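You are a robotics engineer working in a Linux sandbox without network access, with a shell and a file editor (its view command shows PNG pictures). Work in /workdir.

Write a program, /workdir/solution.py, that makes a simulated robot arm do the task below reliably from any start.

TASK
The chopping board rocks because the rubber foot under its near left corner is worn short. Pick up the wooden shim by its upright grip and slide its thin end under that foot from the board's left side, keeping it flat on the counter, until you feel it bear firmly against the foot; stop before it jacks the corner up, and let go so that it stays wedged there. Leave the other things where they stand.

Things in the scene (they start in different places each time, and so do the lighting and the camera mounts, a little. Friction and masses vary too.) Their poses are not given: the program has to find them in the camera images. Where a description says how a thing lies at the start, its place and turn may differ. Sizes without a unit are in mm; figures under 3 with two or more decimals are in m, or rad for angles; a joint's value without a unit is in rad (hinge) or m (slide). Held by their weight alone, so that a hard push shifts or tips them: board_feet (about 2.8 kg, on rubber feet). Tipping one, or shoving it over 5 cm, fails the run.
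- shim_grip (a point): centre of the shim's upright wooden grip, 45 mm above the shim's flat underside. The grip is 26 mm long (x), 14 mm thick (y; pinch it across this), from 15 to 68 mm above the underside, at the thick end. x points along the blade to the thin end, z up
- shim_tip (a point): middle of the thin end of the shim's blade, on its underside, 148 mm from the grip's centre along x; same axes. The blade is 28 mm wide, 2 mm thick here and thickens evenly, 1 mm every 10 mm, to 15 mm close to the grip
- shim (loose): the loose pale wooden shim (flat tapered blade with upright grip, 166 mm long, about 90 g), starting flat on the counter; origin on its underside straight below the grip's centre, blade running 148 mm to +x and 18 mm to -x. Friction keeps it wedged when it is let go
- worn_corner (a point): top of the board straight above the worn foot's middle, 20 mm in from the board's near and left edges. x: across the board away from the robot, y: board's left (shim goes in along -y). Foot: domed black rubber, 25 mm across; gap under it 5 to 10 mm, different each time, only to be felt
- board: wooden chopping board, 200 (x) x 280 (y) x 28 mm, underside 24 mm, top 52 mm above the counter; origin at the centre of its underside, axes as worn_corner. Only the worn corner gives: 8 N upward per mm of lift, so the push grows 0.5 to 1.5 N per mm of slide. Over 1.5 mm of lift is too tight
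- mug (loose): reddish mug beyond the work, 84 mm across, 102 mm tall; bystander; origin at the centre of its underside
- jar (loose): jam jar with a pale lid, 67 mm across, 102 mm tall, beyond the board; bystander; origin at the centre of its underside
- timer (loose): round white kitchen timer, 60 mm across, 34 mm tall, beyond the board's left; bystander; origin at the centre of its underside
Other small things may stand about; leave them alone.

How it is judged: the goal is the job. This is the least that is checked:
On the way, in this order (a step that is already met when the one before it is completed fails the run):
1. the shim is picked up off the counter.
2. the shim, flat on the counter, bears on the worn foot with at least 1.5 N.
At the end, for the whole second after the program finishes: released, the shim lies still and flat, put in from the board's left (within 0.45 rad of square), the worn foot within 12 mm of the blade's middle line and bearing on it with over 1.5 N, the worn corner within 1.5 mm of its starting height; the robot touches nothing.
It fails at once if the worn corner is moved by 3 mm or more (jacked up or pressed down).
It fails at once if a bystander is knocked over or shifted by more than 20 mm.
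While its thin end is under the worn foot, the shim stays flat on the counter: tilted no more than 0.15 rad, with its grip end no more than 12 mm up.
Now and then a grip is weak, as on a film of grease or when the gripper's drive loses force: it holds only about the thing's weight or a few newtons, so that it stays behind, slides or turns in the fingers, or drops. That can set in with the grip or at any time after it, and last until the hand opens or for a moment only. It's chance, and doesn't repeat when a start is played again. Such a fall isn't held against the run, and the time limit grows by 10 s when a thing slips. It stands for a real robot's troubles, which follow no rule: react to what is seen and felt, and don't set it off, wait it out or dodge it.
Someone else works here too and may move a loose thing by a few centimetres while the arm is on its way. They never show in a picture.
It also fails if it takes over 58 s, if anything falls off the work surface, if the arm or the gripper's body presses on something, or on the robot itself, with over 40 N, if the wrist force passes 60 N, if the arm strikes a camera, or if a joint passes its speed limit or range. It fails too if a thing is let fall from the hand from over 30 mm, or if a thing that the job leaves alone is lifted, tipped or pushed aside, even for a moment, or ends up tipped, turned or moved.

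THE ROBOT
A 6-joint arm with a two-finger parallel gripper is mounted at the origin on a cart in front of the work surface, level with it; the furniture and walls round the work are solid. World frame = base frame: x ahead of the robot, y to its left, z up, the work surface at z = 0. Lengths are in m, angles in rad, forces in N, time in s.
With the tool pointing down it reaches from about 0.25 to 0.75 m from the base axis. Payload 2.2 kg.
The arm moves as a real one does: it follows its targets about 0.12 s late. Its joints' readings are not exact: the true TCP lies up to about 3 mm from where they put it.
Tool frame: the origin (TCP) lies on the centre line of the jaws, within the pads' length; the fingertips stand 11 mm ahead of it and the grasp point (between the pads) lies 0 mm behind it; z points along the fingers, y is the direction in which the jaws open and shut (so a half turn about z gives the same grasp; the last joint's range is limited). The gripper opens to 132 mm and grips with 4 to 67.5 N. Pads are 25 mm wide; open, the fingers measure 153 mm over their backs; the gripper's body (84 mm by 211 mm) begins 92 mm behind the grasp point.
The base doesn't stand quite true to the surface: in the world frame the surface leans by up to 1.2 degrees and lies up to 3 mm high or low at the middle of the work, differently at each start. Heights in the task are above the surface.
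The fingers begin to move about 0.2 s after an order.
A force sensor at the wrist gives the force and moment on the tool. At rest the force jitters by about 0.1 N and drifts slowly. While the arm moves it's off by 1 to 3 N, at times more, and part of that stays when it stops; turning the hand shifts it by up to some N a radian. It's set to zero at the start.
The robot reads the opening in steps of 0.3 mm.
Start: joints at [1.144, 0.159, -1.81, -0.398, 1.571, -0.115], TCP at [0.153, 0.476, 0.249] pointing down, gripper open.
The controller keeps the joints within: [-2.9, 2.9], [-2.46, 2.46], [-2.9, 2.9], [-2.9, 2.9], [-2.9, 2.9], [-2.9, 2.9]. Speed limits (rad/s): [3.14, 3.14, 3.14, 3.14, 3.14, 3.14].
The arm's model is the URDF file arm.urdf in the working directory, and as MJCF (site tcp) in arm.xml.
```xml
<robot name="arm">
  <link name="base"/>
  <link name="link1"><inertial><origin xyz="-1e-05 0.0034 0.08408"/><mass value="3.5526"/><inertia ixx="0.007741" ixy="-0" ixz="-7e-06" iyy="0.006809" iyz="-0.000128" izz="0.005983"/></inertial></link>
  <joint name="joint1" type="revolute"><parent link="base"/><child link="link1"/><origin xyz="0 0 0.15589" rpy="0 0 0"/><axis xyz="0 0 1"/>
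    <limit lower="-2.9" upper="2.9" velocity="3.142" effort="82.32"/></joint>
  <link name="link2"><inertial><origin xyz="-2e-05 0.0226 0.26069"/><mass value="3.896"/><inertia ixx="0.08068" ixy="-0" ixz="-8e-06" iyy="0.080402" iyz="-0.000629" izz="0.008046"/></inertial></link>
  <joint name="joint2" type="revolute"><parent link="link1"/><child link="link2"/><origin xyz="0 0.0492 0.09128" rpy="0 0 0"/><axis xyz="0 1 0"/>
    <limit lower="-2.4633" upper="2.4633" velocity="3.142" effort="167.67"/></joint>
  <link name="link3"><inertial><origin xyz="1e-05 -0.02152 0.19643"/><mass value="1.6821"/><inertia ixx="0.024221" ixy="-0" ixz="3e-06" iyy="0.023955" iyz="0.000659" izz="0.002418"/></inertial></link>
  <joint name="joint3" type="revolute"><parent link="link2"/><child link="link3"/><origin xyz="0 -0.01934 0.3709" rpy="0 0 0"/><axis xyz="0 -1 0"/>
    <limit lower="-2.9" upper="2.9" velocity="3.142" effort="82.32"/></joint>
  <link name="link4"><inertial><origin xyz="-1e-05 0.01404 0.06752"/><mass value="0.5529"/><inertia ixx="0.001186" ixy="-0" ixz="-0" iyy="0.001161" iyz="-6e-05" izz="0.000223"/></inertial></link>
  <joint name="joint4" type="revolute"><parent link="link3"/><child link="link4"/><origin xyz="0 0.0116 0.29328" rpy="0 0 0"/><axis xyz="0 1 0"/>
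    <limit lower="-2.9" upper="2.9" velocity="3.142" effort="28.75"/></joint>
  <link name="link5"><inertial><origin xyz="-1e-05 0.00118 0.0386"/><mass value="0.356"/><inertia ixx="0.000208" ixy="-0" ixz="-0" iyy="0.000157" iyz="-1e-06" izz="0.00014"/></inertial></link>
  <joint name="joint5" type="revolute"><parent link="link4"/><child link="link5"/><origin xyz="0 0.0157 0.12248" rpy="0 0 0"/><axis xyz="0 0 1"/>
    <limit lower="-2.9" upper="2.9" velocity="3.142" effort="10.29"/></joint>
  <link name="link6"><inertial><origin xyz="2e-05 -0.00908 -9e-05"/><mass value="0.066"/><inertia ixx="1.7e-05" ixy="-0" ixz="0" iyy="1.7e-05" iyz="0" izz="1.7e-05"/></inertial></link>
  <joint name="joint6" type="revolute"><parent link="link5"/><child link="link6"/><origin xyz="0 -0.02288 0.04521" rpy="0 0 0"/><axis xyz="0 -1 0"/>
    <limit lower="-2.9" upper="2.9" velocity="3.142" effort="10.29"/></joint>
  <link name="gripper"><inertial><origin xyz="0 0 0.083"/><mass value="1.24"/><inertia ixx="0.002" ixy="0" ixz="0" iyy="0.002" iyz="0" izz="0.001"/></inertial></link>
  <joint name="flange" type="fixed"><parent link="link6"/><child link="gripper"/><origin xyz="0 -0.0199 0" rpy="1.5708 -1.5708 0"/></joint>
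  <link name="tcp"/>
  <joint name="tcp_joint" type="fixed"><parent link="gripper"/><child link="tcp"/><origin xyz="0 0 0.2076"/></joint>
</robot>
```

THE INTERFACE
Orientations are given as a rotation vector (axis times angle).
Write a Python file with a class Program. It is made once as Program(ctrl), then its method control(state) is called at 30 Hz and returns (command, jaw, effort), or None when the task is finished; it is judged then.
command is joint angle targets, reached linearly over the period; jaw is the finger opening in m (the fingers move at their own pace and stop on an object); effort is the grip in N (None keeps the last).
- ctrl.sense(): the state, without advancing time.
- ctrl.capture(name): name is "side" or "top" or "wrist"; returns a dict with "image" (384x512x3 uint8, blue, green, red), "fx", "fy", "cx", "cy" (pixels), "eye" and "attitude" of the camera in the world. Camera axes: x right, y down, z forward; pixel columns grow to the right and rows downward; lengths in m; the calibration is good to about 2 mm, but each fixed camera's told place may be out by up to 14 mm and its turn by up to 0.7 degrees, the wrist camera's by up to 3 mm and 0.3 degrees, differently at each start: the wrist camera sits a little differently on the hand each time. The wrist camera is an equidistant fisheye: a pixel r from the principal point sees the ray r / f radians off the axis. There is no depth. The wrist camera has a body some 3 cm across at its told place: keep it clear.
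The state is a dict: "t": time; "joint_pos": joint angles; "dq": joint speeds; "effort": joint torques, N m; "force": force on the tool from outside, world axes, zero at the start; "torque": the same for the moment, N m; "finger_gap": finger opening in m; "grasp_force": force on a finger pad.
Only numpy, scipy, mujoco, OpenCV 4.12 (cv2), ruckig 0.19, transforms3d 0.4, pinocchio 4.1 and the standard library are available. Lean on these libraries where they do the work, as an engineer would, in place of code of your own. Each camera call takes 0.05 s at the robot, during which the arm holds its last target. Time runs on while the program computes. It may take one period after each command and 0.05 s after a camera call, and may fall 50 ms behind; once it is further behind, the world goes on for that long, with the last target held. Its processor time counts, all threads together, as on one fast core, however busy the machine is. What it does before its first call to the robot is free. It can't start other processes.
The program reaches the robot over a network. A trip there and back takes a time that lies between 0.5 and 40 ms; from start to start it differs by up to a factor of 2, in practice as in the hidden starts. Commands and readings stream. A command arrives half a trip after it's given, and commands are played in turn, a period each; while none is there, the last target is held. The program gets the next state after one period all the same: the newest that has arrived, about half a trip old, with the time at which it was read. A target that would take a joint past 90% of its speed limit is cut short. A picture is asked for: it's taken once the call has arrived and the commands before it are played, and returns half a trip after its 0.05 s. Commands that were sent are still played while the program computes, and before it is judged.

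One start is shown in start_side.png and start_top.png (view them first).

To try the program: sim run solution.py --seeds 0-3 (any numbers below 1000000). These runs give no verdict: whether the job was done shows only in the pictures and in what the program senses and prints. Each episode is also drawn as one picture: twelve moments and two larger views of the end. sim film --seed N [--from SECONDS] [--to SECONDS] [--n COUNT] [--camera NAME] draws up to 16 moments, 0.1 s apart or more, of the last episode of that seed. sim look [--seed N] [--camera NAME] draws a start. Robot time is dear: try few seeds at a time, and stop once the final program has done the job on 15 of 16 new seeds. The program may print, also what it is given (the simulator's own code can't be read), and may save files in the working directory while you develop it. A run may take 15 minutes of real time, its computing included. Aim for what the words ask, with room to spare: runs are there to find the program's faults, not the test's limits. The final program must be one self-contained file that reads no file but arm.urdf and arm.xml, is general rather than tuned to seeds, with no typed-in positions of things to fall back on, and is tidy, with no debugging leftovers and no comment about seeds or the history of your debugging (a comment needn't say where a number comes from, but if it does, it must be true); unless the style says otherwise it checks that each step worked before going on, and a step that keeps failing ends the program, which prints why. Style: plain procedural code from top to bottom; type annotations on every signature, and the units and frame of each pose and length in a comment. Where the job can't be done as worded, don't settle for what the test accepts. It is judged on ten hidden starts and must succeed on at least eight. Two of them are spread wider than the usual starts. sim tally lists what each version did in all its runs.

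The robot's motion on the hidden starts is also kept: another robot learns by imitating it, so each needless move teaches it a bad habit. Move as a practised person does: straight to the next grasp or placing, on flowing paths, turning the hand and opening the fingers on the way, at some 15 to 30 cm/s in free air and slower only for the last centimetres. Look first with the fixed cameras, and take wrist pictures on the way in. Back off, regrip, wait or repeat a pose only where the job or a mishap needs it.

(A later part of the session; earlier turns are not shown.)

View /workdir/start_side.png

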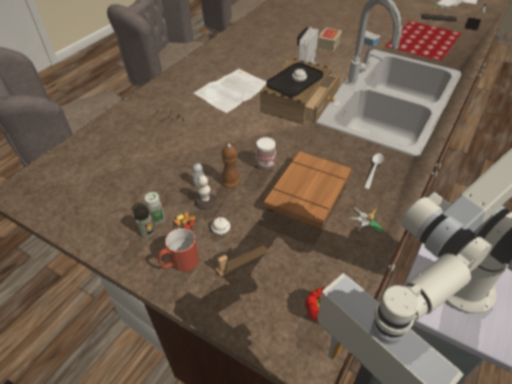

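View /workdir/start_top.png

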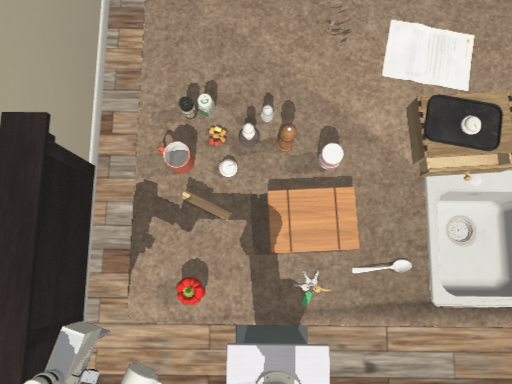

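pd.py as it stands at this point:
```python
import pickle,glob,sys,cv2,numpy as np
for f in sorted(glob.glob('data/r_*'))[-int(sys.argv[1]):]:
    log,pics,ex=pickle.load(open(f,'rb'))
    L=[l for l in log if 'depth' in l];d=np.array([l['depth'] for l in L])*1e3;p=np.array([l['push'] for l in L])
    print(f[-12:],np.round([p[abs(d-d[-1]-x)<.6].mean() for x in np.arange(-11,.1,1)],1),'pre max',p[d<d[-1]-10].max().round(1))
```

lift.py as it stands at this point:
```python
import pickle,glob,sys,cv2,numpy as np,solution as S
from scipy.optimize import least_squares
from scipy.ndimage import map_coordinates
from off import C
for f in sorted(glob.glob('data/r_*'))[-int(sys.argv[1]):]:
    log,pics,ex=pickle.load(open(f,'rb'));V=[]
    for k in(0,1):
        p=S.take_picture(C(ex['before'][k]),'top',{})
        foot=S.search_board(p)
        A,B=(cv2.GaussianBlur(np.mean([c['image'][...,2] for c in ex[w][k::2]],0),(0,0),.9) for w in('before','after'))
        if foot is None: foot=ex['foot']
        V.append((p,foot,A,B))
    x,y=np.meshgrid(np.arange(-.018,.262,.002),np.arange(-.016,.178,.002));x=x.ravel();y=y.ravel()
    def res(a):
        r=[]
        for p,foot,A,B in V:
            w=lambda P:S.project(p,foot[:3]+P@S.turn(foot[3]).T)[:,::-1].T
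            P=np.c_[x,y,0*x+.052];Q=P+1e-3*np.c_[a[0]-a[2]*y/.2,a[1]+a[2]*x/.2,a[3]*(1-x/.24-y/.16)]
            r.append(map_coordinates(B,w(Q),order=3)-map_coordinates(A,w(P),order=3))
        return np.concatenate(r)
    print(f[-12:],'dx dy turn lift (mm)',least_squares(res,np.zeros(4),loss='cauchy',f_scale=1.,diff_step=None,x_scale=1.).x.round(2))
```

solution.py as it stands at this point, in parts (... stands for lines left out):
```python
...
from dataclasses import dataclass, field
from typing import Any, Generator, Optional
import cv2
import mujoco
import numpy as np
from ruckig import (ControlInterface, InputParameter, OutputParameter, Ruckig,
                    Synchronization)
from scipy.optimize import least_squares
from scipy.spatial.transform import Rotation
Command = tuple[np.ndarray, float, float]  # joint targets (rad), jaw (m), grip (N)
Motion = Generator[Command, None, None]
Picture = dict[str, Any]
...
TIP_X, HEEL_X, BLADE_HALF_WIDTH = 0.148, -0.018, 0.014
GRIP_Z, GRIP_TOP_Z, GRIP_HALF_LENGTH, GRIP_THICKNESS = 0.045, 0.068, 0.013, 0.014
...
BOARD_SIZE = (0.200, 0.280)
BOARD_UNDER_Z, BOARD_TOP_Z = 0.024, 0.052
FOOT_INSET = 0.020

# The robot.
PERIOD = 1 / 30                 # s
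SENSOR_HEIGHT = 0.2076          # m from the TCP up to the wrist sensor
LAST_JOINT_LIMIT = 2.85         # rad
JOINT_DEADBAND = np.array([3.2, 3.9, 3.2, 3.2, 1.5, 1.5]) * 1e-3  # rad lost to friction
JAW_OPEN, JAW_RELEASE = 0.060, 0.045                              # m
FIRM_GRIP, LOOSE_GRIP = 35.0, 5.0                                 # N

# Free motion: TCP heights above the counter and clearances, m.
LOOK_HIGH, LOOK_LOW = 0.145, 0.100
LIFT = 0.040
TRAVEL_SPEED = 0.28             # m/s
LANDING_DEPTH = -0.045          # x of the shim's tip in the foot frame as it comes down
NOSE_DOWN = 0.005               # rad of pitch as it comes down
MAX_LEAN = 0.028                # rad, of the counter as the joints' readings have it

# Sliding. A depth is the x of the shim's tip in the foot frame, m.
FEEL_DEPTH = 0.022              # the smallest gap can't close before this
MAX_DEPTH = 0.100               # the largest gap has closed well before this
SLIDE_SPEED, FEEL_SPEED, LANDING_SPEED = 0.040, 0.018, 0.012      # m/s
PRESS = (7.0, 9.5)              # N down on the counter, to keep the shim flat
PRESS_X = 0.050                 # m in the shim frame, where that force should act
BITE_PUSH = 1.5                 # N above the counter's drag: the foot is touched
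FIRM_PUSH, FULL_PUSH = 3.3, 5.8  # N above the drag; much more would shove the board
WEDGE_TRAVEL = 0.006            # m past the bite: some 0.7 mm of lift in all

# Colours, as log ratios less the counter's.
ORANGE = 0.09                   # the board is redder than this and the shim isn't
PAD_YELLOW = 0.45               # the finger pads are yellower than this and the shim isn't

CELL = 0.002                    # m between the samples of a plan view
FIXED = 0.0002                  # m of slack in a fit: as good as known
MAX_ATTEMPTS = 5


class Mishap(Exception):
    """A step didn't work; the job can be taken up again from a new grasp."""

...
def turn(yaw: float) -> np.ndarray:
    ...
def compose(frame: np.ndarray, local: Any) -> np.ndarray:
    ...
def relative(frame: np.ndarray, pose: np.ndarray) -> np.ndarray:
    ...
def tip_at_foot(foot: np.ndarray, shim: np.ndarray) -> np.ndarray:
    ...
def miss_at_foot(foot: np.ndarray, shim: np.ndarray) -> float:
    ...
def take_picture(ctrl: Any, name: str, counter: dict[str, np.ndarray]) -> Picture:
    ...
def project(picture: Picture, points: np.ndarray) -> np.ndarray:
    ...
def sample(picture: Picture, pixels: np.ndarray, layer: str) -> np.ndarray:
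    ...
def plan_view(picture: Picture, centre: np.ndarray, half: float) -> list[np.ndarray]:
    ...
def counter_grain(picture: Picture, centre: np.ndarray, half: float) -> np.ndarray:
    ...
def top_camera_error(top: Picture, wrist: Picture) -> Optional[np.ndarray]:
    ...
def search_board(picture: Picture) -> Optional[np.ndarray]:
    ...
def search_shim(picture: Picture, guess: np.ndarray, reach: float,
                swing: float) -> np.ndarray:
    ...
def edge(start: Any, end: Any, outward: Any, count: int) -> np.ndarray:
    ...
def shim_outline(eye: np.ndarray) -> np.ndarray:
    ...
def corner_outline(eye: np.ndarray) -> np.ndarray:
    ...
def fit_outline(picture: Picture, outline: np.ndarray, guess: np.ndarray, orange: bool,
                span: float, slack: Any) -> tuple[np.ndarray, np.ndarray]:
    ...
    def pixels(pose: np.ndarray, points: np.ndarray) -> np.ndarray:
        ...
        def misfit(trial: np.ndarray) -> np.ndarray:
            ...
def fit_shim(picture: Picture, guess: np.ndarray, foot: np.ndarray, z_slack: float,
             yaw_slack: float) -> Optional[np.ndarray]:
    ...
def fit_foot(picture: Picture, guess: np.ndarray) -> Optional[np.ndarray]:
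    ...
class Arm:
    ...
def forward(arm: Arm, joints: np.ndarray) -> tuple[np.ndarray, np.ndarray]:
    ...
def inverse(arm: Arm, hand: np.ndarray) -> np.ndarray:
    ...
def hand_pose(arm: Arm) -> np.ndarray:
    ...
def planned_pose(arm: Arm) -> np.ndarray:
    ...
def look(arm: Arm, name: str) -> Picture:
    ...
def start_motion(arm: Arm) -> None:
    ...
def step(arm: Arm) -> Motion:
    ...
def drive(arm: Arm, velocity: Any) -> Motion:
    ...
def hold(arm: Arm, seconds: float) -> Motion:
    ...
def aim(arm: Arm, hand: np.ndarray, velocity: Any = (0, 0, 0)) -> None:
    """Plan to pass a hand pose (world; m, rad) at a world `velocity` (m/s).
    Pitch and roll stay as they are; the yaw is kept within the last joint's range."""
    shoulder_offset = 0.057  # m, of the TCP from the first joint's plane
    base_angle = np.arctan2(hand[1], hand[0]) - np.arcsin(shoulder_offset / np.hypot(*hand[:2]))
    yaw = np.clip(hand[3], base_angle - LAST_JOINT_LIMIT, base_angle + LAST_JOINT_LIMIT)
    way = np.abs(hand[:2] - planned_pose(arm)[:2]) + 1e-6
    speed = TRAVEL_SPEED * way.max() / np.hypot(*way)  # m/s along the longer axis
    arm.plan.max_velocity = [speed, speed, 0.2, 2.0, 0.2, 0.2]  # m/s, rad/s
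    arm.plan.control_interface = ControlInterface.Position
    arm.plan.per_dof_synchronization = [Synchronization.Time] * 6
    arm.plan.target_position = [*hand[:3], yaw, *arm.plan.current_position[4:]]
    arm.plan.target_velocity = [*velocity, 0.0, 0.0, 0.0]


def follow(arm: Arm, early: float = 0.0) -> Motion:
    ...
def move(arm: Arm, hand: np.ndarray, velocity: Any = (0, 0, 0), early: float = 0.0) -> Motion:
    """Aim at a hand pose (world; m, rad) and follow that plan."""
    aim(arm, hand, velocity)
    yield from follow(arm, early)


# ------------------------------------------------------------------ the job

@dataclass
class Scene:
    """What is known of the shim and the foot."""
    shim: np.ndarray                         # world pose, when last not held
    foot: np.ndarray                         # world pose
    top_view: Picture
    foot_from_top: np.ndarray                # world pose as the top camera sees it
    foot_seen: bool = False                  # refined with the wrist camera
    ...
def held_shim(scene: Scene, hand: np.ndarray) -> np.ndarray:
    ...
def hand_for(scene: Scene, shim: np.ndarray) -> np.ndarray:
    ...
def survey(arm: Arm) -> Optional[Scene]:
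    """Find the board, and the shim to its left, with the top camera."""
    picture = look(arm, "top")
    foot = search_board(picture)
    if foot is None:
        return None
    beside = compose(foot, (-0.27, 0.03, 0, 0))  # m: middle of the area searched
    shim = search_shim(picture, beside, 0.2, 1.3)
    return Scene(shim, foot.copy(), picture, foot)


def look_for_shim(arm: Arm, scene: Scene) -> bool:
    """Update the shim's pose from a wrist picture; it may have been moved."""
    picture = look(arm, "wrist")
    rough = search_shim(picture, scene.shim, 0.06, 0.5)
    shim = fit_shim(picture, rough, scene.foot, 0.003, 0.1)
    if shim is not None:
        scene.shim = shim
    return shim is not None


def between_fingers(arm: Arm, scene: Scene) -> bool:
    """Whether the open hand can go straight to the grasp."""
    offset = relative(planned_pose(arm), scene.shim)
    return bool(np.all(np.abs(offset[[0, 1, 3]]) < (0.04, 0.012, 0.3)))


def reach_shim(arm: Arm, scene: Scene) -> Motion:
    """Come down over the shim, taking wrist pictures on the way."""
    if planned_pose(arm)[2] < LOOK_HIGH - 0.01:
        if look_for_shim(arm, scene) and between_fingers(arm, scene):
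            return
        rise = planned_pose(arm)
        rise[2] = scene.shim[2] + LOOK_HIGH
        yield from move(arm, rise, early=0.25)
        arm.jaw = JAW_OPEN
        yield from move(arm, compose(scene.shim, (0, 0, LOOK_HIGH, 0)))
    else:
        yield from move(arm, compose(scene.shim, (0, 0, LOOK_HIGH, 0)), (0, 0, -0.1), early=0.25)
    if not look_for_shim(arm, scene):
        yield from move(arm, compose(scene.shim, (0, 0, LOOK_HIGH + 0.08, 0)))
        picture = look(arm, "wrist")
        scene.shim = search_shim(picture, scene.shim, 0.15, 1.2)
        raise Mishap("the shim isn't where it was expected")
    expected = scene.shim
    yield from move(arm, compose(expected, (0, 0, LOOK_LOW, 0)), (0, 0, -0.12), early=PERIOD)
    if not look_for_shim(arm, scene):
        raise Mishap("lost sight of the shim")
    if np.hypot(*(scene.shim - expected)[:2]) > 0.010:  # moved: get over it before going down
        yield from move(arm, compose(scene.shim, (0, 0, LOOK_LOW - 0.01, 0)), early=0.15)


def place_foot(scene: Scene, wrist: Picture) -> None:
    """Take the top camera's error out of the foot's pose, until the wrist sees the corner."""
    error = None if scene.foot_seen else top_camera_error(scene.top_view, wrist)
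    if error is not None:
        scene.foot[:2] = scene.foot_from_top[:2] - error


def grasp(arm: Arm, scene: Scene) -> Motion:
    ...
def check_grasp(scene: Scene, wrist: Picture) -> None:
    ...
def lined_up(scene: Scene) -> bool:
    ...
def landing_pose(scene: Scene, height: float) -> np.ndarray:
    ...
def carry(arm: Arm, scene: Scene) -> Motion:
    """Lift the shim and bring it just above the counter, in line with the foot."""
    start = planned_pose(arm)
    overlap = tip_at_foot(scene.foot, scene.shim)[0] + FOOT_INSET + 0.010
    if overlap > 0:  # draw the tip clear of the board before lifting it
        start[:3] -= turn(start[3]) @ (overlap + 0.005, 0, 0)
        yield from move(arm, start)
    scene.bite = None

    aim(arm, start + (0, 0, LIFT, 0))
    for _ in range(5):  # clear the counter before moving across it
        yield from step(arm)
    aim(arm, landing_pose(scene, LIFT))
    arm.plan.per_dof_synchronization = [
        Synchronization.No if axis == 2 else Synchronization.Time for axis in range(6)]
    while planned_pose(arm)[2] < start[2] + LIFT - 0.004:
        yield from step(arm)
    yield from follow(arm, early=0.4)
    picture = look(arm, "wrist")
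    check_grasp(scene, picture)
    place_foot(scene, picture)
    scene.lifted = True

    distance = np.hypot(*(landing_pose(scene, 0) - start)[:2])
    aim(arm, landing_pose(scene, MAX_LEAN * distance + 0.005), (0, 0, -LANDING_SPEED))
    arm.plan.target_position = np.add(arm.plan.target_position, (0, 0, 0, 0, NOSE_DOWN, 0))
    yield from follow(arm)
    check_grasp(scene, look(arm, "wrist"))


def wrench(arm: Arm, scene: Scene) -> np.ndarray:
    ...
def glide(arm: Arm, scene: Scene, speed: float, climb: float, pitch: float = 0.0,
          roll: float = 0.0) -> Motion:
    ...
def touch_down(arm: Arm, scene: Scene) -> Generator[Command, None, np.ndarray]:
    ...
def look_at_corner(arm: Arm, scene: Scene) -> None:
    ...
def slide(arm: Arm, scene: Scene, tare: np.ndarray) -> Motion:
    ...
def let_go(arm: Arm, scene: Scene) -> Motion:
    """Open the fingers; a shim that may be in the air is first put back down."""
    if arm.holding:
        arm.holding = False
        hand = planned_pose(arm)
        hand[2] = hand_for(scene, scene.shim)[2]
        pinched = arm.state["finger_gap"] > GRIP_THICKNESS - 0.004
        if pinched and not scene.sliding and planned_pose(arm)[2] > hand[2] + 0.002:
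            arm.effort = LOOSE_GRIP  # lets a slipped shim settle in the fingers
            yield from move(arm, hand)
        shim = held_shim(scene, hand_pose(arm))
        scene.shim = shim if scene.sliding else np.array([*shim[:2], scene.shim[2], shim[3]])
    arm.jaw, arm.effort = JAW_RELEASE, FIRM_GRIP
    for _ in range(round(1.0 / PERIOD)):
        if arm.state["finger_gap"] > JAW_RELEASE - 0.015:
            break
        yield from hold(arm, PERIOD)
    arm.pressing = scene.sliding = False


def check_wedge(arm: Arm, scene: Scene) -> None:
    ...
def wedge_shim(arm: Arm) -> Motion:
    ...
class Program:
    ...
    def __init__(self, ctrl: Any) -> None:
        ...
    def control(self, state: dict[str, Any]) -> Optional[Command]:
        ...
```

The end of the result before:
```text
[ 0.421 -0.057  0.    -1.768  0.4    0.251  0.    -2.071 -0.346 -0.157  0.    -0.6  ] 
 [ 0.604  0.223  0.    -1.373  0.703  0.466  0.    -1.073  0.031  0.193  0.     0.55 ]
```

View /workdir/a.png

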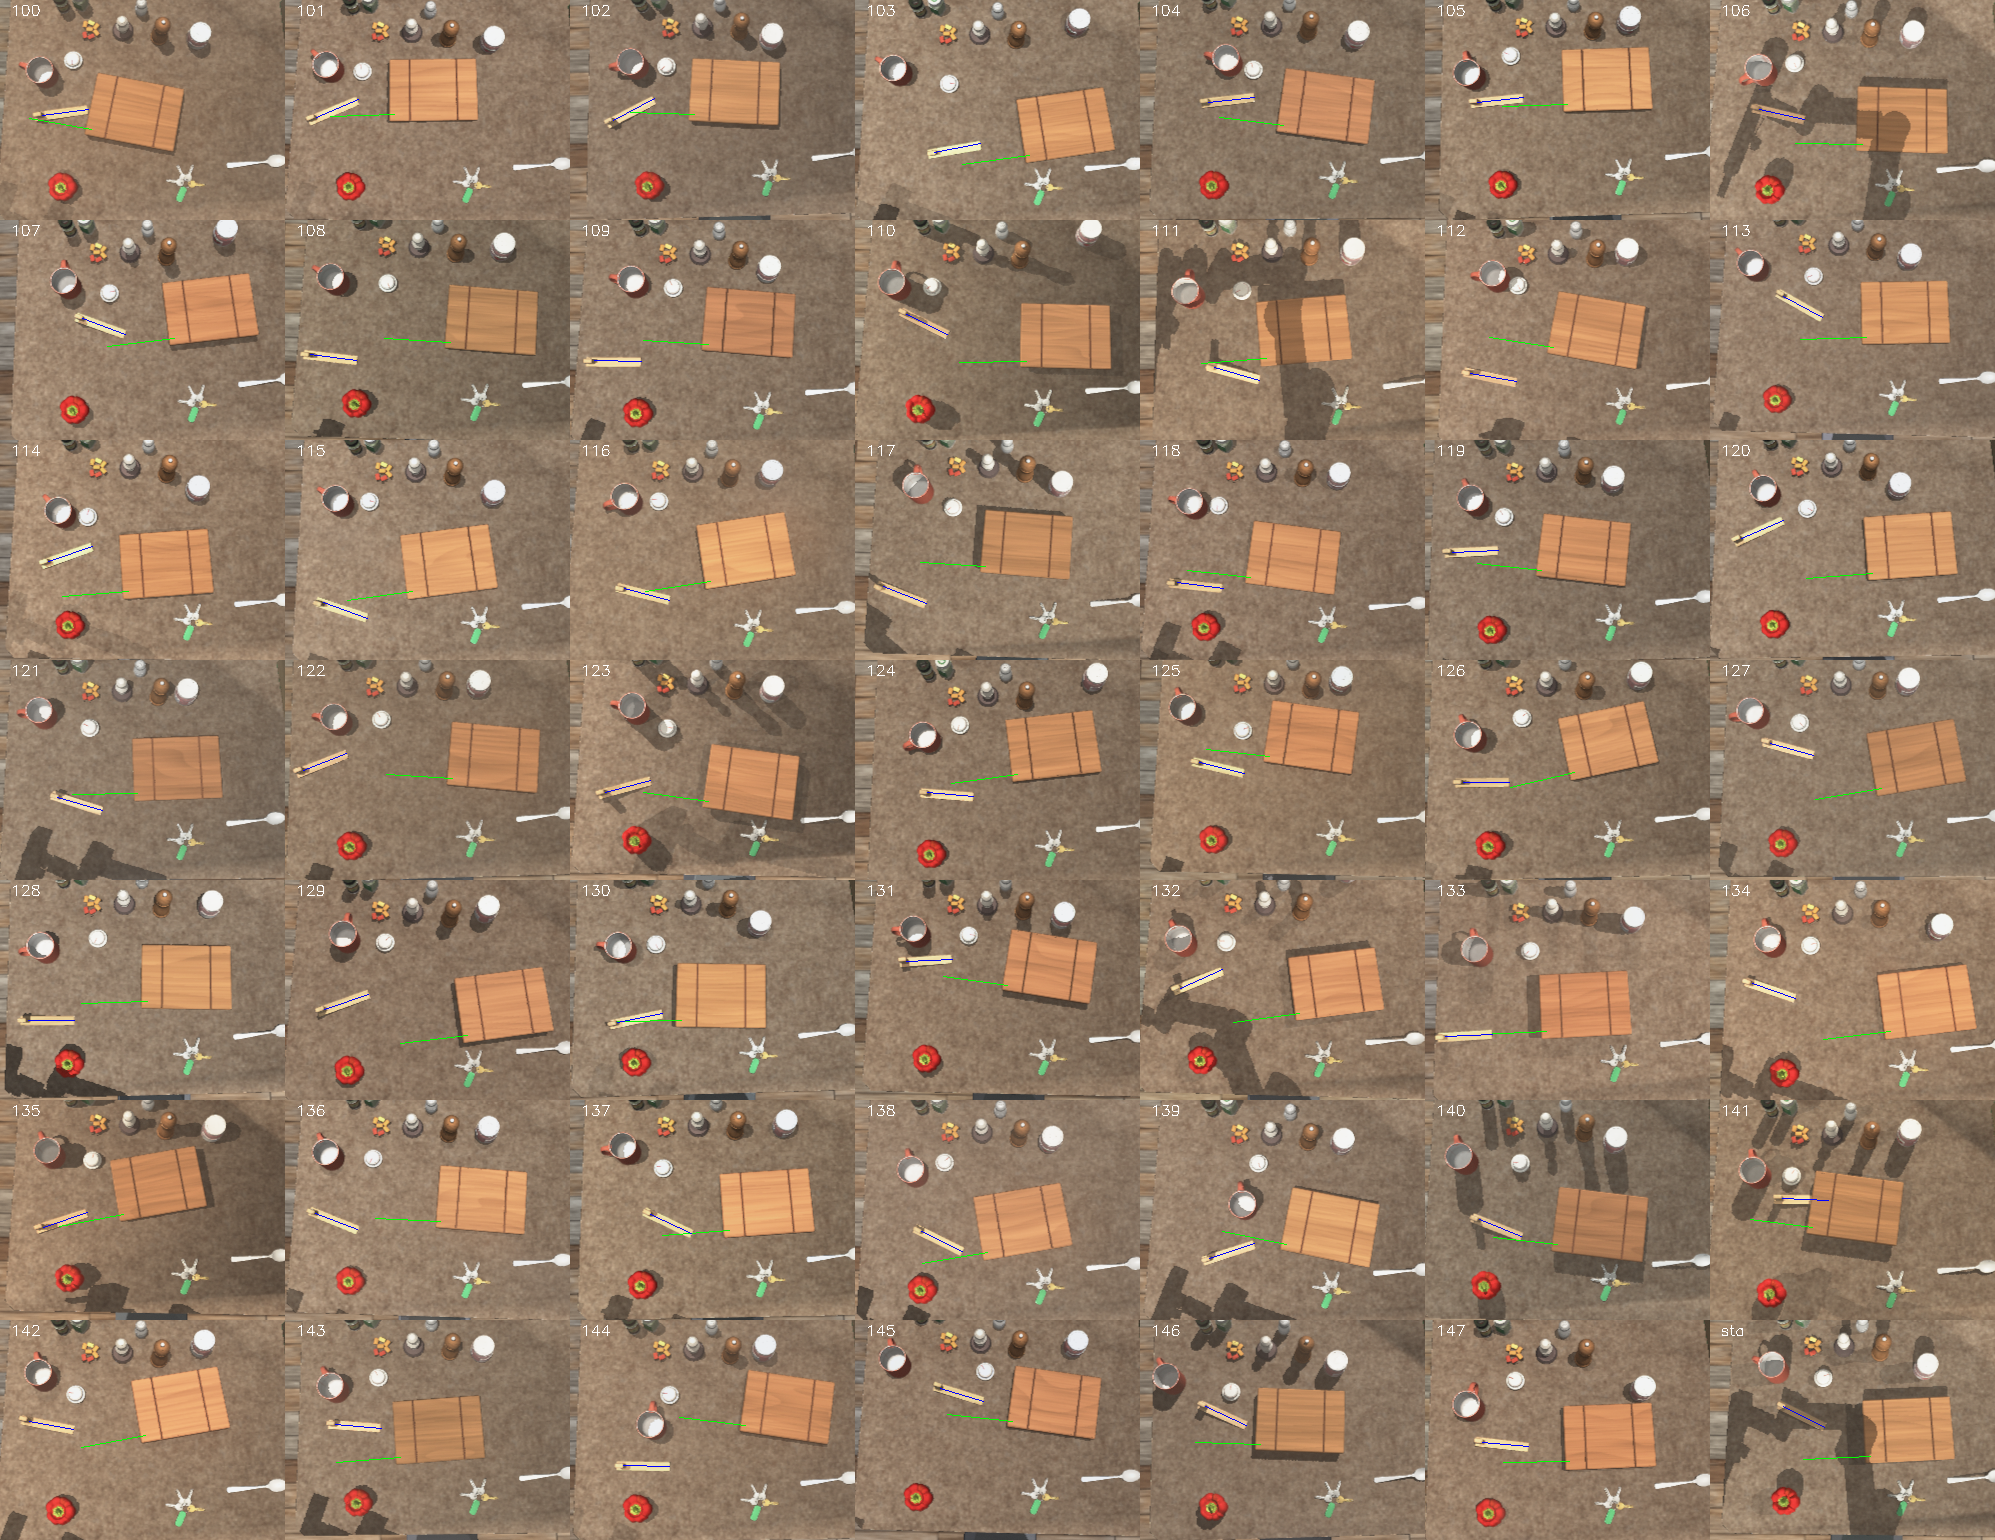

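```bash
cd /workdir; python3 - <<'E'
exec(open('ed.py').read())
rep("JAW_OPEN, JAW_RELEASE = 0.060, 0.045                              # m\nFIRM_GRIP, LOOSE_GRIP = 35.0, 5.0                                 # N",
    "JAW_OPEN = 0.044                # m\nFIRM_GRIP, LOOSE_GRIP = 35.0, 5.0  # N")
rep("        arm.jaw = JAW_OPEN\n","")
rep("JAW_RELEASE - 0.015","JAW_OPEN - 0.015");rep("JAW_RELEASE","JAW_OPEN")
rep("LANDING_DEPTH = -0.045 ","CLEARANCE = 0.055               # wanted between other things and the shim's middle line\nLANDING_DEPTH = -0.038 ")
rep("[Synchronization.Time] * 6","[Synchronization.Phase] * 6")
rep("(0.04, 0.012, 0.3)","(0.04, 0.012, 0.2)")
rep("> 0.010:  # moved","> 0.006:  # moved")
rep("    rough = search_shim(picture, scene.shim, 0.06, 0.5)\n","    place_foot(scene, picture)\n    rough = search_shim(picture, scene.shim, 0.06, 0.5)\n")
i=s.index("def place_foot");j=s.index("def grasp");pf=s[i:j];s=s[:i]+s[j:]
rep("def look_for_shim",pf+"def look_for_shim")
rep("def edge(",'''def map_room(top: Picture, foot: np.ndarray) -> np.ndarray:
    """Plan view, centred on the foot, of the distance (m) to the nearest thing
    other than the board and the shim."""
    yellow, red, _ = (cv2.GaussianBlur(layer, (0, 0), 1)
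                      for layer in plan_view(top, foot[:3] + (0, 0, 0.03), MAP_HALF))
    taken = ((red > ORANGE) | ((red < -0.08) & (yellow < 0))).astype(np.uint8)
    corners = [(x, y, 0) for x in (0, BOARD_SIZE[1]) for y in (0, BOARD_SIZE[0])]
    corners = (np.array(corners) - FOOT_INSET) @ turn(foot[3]).T  # m from the foot, world axes
    board = cv2.convexHull(((corners[:, :2] + MAP_HALF) / CELL).astype(np.int32))
    cv2.fillConvexPoly(taken, board, 0)
    taken = cv2.morphologyEx(taken, cv2.MORPH_OPEN, np.ones((9, 9)))
    return CELL * cv2.distanceTransform(1 - taken, cv2.DIST_L2, 5)


def edge(''')
rep("FIXED = 0.0002 ","MAP_HALF = 0.55                 # m from the foot to the edge of the map of free room\nFIXED = 0.0002 ")
rep("    foot_seen: bool","    room: np.ndarray                         # see map_room\n    foot_seen: bool")
rep("picture, foot)\n\n","picture, foot, map_room(picture, foot))\n\n")
block("def carry","    picture = look(arm, \"wrist\")\n    check_grasp",'''def room_along(scene: Scene, hands: np.ndarray) -> float:
    """Least distance (m) from the held shim's middle line to another thing, over
    rows of hand poses (world; m, rad)."""
    ahead = np.column_stack([np.cos(hands[:, 3]), np.sin(hands[:, 3])])
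    points = hands[:, :2] + np.linspace(0, TIP_X, 8)[:, None, None] * ahead
    cells = np.clip((points - scene.foot[:2] + MAP_HALF) / CELL, 0, len(scene.room) - 1).astype(int)
    return float(scene.room[cells[..., 1], cells[..., 0]].min())


def plan_detour(scene: Scene, start: np.ndarray, end: np.ndarray) -> Optional[np.ndarray]:
    """A hand pose to pass between the hand poses `start` and `end` (world; m, rad),
    so that the shim keeps clear of other things; None if the straight way does."""
    wanted = min(CLEARANCE, room_along(scene, np.array([start, end])) - 0.004)
    if room_along(scene, np.linspace(start, end, 24)) >= wanted:
        return None
    back, side = relative(end, start)[:2]
    options = []  # none goes nearer the board than `end`
    for x in np.linspace(min(back, 0) - 0.04, 0, 6):
        for y in np.linspace(min(side, 0) - 0.08, max(side, 0) + 0.08, 10):
            via = compose(end, (x, y, 0, 0))
            room = room_along(scene, np.vstack([np.linspace(start, via, 16),
                                                np.linspace(via, end, 16)]))
            length = np.hypot(*(via - start)[:2]) + np.hypot(x, y)
            options.append((length + 10 * max(wanted - room, 0), via))
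    return min(options, key=lambda option: option[0])[1]


def cross_to(arm: Arm, hand: np.ndarray, early: float) -> Motion:
    """Go across to a hand pose (world; m, rad) while rising to it as fast as may be."""
    aim(arm, hand)
    arm.plan.per_dof_synchronization = [
        Synchronization.No if axis == 2 else Synchronization.Phase for axis in range(6)]
    while planned_pose(arm)[2] < hand[2] - 0.004:
        yield from step(arm)
    yield from follow(arm, early)


def carry(arm: Arm, scene: Scene) -> Motion:
    """Lift the shim and bring it just above the counter, in line with the foot."""
    start = planned_pose(arm)
    depth, _, _, yaw = tip_at_foot(scene.foot, scene.shim)
    if depth > -FOOT_INSET - 0.010:  # draw the tip clear of the board before lifting it
        start = compose(start, ((LANDING_DEPTH - depth) / np.cos(yaw), 0, 0.001, 0))
        yield from move(arm, start, early=0.15)
    scene.bite = None
    detour = plan_detour(scene, start, landing_pose(scene, LIFT))

    aim(arm, start + (0, 0, LIFT, 0))
    for _ in range(5):  # clear the counter before moving across it
        yield from step(arm)
    if detour is not None:
        yield from cross_to(arm, detour, early=0.25)
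    yield from cross_to(arm, landing_pose(scene, LIFT), early=0.4)
''')
save()
E
cat > o6.py <<'E'
import pickle,glob,numpy as np,cv2,solution as S,off,time
base=pickle.load(open(sorted(glob.glob('data/p0*'))[0],'rb'))['top'];out=[]
class A: pass
for f in sorted(glob.glob('tops/*')):
    a=A();a.ctrl=off.C(dict(base,image=cv2.imread(f)));a.counter_colour={};t0=time.time();sc=S.survey(a);t1=time.time();sc.in_hand=np.array([0,0,-.045,0])
    st=S.hand_for(sc,sc.shim);d,_,_,y=S.tip_at_foot(sc.foot,sc.shim)
    if d>-.03: st=S.compose(st,((S.LANDING_DEPTH-d)/np.cos(y),0,0,0))
    e=S.landing_pose(sc,.04);v=S.plan_detour(sc,st,e);t2=time.time()
    r=S.room_along(sc,np.linspace(st,e,24))
    path=np.linspace(st,e,10) if v is None else np.vstack([np.linspace(st,v,6),np.linspace(v,e,6)])
    if r<.07: print(f,'straight %.0f ends %.0f chosen %.0f'%(r*1e3,1e3*S.room_along(sc,np.array([st,e])),1e3*S.room_along(sc,path)),v is not None,'%.3f %.3f'%(t1-t0,t2-t1))
    if r<.07:
        im=cv2.cvtColor(np.where(sc.room==0,0,np.clip(150+sc.room*1500,0,255)).astype(np.uint8),8)
        for h in path:
            u=((np.array([h[:2],S.compose(h,(.148,0,0,0))[:2]])-sc.foot[:2]+.55)/.002).astype(int);cv2.line(im,u[0],u[1],(0,0,255))
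        im=np.ascontiguousarray(im.transpose(1,0,2)[::-1,::-1][100:400,30:400]);cv2.putText(im,f[5:8],(5,15),0,.5,(255,0,0));out.append(im)
out+=[out[0]*0]*(-len(out)%5)
cv2.imwrite('a.png',np.vstack([np.hstack(out[i:i+5]) for i in range(0,len(out),5)]))
E
python3 o6.py
```

View /workdir/a.png

```text
tops/101.png straight 62 ends 62 chosen 62 False 0.088 0.001
tops/104.png straight 58 ends 58 chosen 58 False 0.078 0.000
tops/105.png straight 42 ends 42 chosen 42 False 0.077 0.000
tops/107.png straight 68 ends 68 chosen 68 False 0.091 0.001
tops/108.png straight 60 ends 60 chosen 60 False 0.092 0.000
tops/110.png straight 48 ends 48 chosen 48 False 0.073 0.000
tops/114.png straight 40 ends 40 chosen 40 False 0.090 0.000
tops/117.png straight 46 ends 46 chosen 46 False 0.084 0.000
tops/119.png straight 69 ends 69 chosen 69 False 0.084 0.000
tops/120.png straight 43 ends 52 chosen 50 True 0.085 0.004
tops/122.png straight 42 ends 42 chosen 42 False 0.080 0.000
tops/125.png straight 46 ends 46 chosen 46 False 0.087 0.000
tops/127.png straight 50 ends 50 chosen 50 False 0.080 0.000
tops/131.png straight 40 ends 40 chosen 40 False 0.078 0.000
tops/132.png straight 61 ends 61 chosen 61 False 0.082 0.000
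tops/133.png straight 45 ends 45 chosen 45 False 0.090 0.000
tops/138.png straight 38 ends 38 chosen 38 False 0.085 0.000
tops/139.png straight 64 ends 64 chosen 64 False 0.089 0.000
tops/141.png straight 28 ends 28 chosen 28 False 0.086 0.000
tops/143.png straight 68 ends 68 chosen 68 False 0.080 0.000
tops/144.png straight 19 ends 66 chosen 61 True 0.082 0.004
tops/145.png straight 63 ends 63 chosen 63 False 0.086 0.000
tops/146.png straight 51 ends 51 chosen 51 False 0.088 0.000
```

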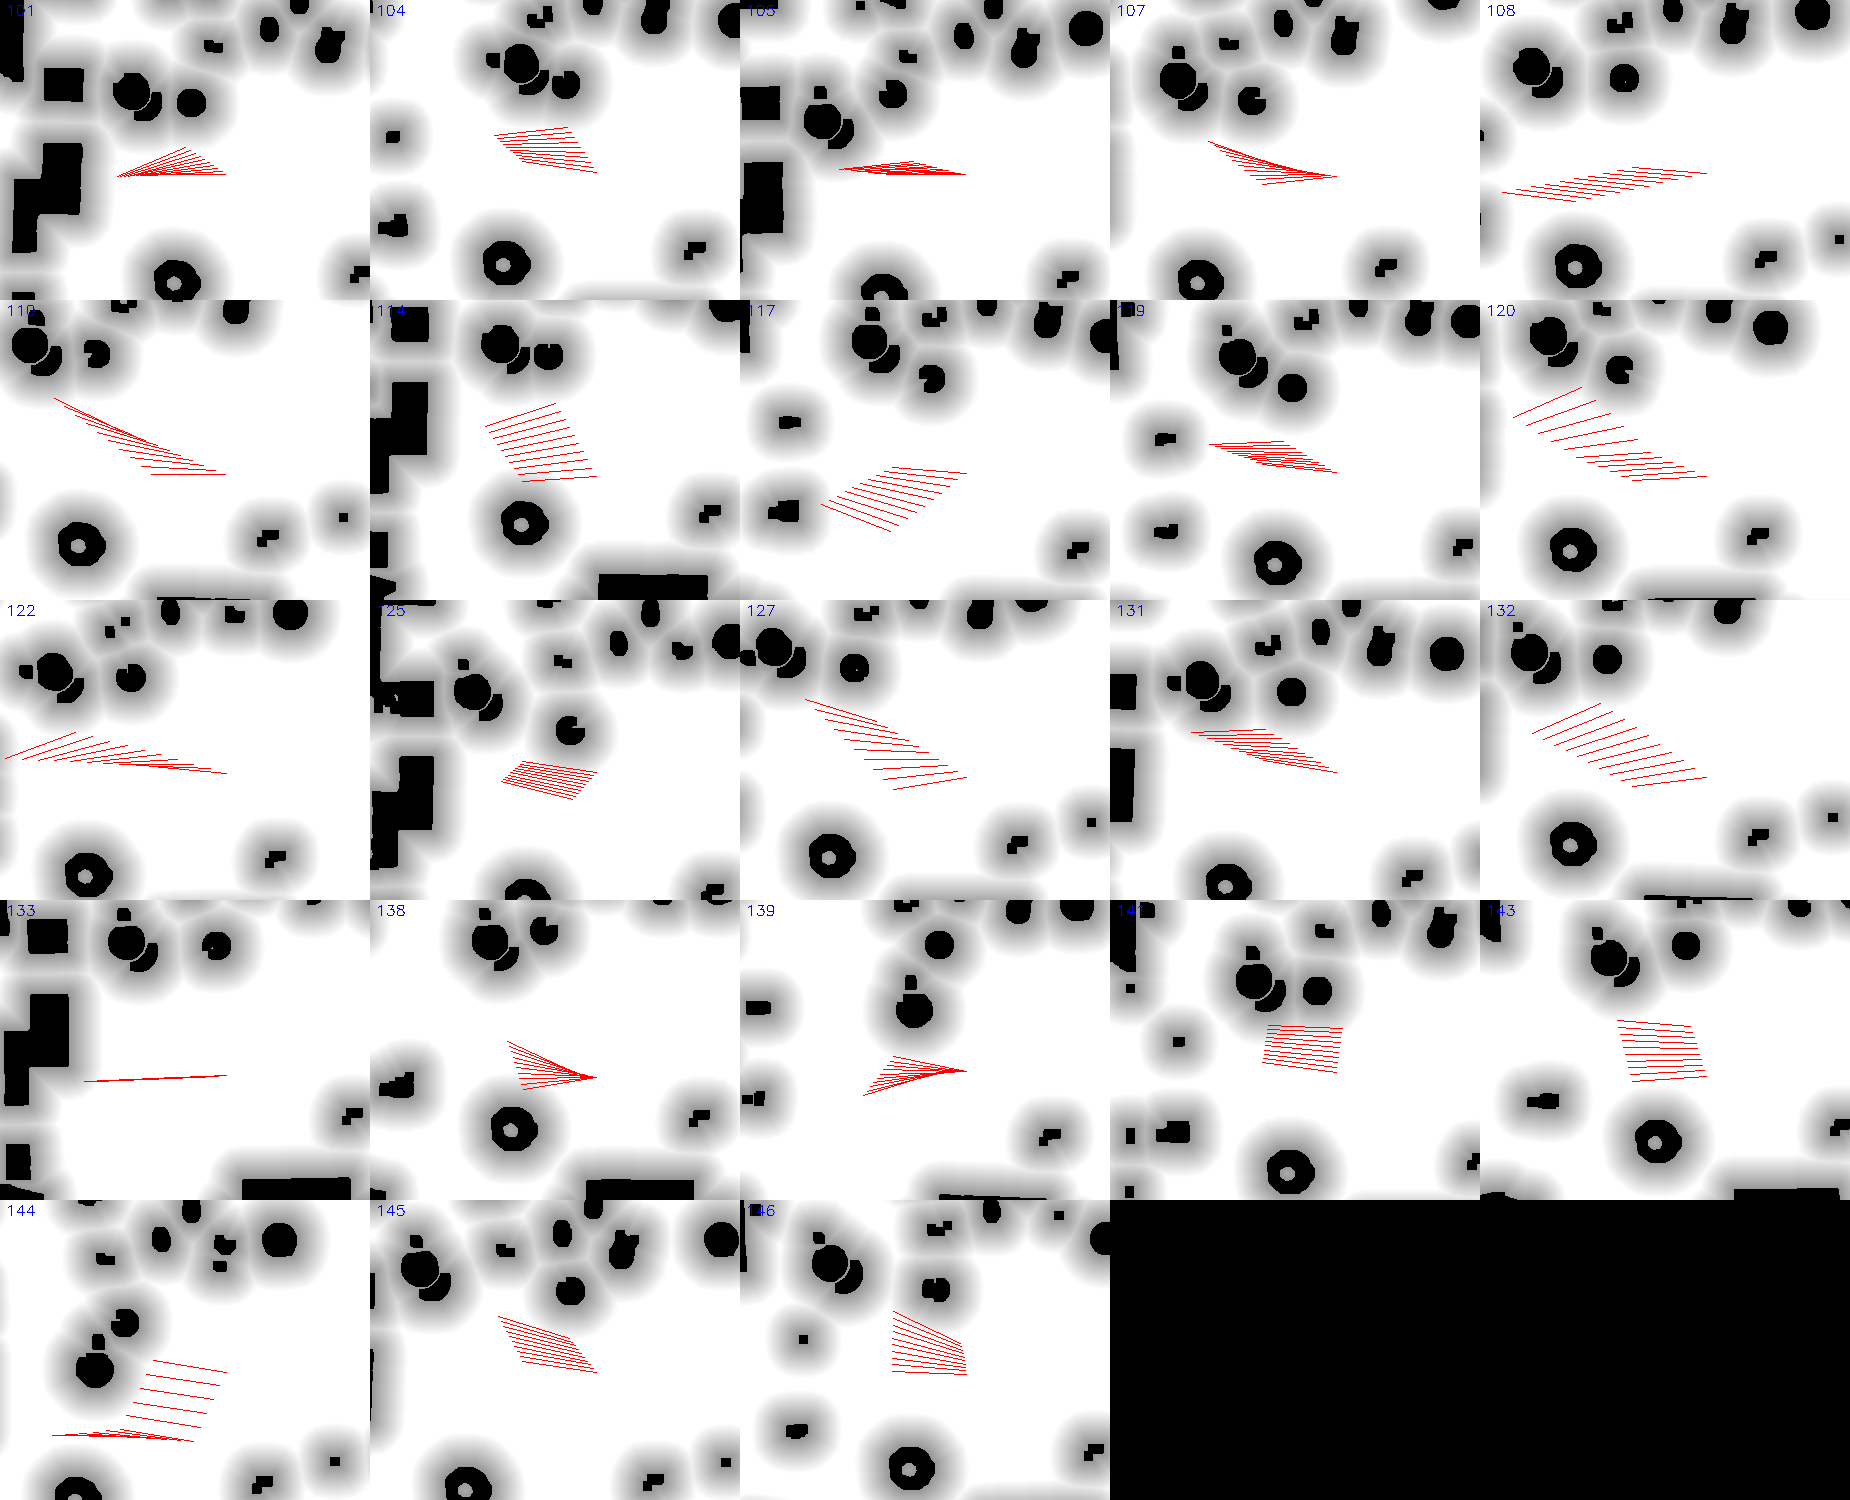

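```bash
cd /workdir; python3 - <<'E'
exec(open('ed.py').read())
rep("CLEARANCE = 0.055","CLEARANCE = 0.042")
rep("    corners = [(x, y, 0)","    taken = cv2.morphologyEx(taken, cv2.MORPH_CLOSE, np.ones((5, 5)))\n    corners = [(x, y, 0)")
rep("if depth > -FOOT_INSET - 0.010:  #","if depth > LANDING_DEPTH + 0.004:  #")
save()
E
python3 o6.py | grep -E 'True|141|139'; cat solution.py liftprobe.py harness.py > dbg.py; sim run dbg.py --seeds 141,144,100,131;  python3 pr.py 4; python3 pd.py 4; python3 lift.py 4; sim tally | tail -2
```

View /workdir/g.png

```text
tops/139.png straight 50 ends 50 chosen 50 False 0.084 0.000
tops/141.png straight 28 ends 28 chosen 28 False 0.084 0.000
tops/144.png straight 2 ends 66 chosen 45 True 0.089 0.004
seed 141: ran (17.93 s, 0.06 s of it while the program computed)
  peaks (forces smoothed over 0.04 s; joint_speed as a share of its limit): {'wrist_N': 10.29, 'joint_speed': 0.45}; upsets: ['shim was moved 33 mm at 2.2 s']
  printed:
    Done: the shim is wedged, with 4.6 N of push at the foot.
    data/r_1799218643591850515.pkl mu 0.22 bite 59.3 end 65.3 miss 1.4 yaw -0.002 seen depth 68.7 foot [ 0.5084  0.1509  0.0016 -1.7024] start [ 0.6275  0.2426  0.     -1.5524] prior err [array([ 2.0641, -2.6015])] pics 8 mingrasp 35 inhand [-0.0004 -0.0009 -0.0457  0.0063]
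seed 144: ran (18.12 s)
  peaks (forces smoothed over 0.04 s; joint_speed as a share of its limit): {'wrist_N': 10.7, 'joint_speed': 0.52}; upsets: ['shim was moved 30 mm at 1.4 s']
  printed:
    Done: the shim is wedged, with 4.7 N of push at the foot.
    data/r_1799218645650046227.pkl mu 0.13 bite 50.2 end 56.2 miss 2.1 yaw 0.004 seen depth 57.7 foot [ 0.561  -0.0687 -0.0011 -1.7212] start [ 0.4629  0.2954  0.     -1.6212] prior err [array([ 2.9664, -1.9852])] pics 8 mingrasp 35 inhand [-0.0008  0.0008 -0.0457 -0.0073]
seed 100: ran (18.12 s, 0.05 s of it while the program computed)
  peaks (forces smoothed over 0.04 s; joint_speed as a share of its limit): {'wrist_N': 9.42, 'joint_speed': 0.48}
  printed:
    Done: the shim is wedged, with 4.9 N of push at the foot.
    data/r_1799218648746740242.pkl mu 0.24 bite 83.5 end 89.5 miss 1.5 yaw -0.001 seen depth 90.9 foot [ 0.4879  0.1885  0.0002 -1.7506] start [ 0.5347  0.3526  0.     -1.4506] prior err [array([ 2.4569, -1.6543])] pics 8 mingrasp 35 inhand [ 0.0007  0.0002 -0.0452 -0.0024]
seed 131: ran (16.65 s, 0.06 s of it while the program computed)
  peaks (forces smoothed over 0.04 s; joint_speed as a share of its limit): {'wrist_N': 11.15, 'joint_speed': 0.4}
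  printed:
    Done: the shim is wedged, with 5.4 N of push at the foot.
    data/r_1799218644639797865.pkl mu 0.22 bite 38.8 end 44.8 miss 2.0 yaw -0.000 seen depth 46.5 foot [ 0.5491  0.0201 -0.0015 -1.7051] start [ 0.6254  0.356   0.     -1.5051] prior err [array([3.3543, 0.7014])] pics 8 mingrasp 35 inhand [-0.0004  0.0012 -0.0446  0.0044]
seed 100 drawn, picture: /workdir/pics/film_16_100.png
seed 131 drawn, picture: /workdir/pics/film_16_131.png
seed 141 drawn, picture: /workdir/pics/film_16_141.png
seed 144 drawn, picture: /workdir/pics/film_16_144.png
4 run
91850515.pkl [0.1 0.2 0.5 0.7 1.2 1.5 1.9 2.5 3.  3.6 4.  4.4] pre max 0.5
39797865.pkl [-0.1  0.2  0.5  0.5  0.9  1.7  2.3  2.7  3.5  4.1  4.8  5.2] pre max 0.1
50046227.pkl [0.1 0.2 0.5 0.9 1.2 1.6 2.4 3.  3.4 3.6 4.  4.3] pre max 0.7
46740242.pkl [-0.3 -0.1  0.5  0.9  1.1  1.4  2.2  2.7  3.2  4.   4.6  4.9] pre max 0.6
91850515.pkl dx dy turn lift (mm) [ 0.12  0.13 -0.02  0.68]
39797865.pkl dx dy turn lift (mm) [0.11 0.13 0.01 0.66]
50046227.pkl dx dy turn lift (mm) [0.14 0.12 0.05 0.87]
46740242.pkl dx dy turn lift (mm) [ 0.11  0.16 -0.    0.61]
version 5, dbg.py: 4 runs, on seeds 100,131,141,144; peak wrist force 11 N, highest fall 0 mm, largest shift of a thing to be left alone 12 mm
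The program as it stands hasn't run.
```

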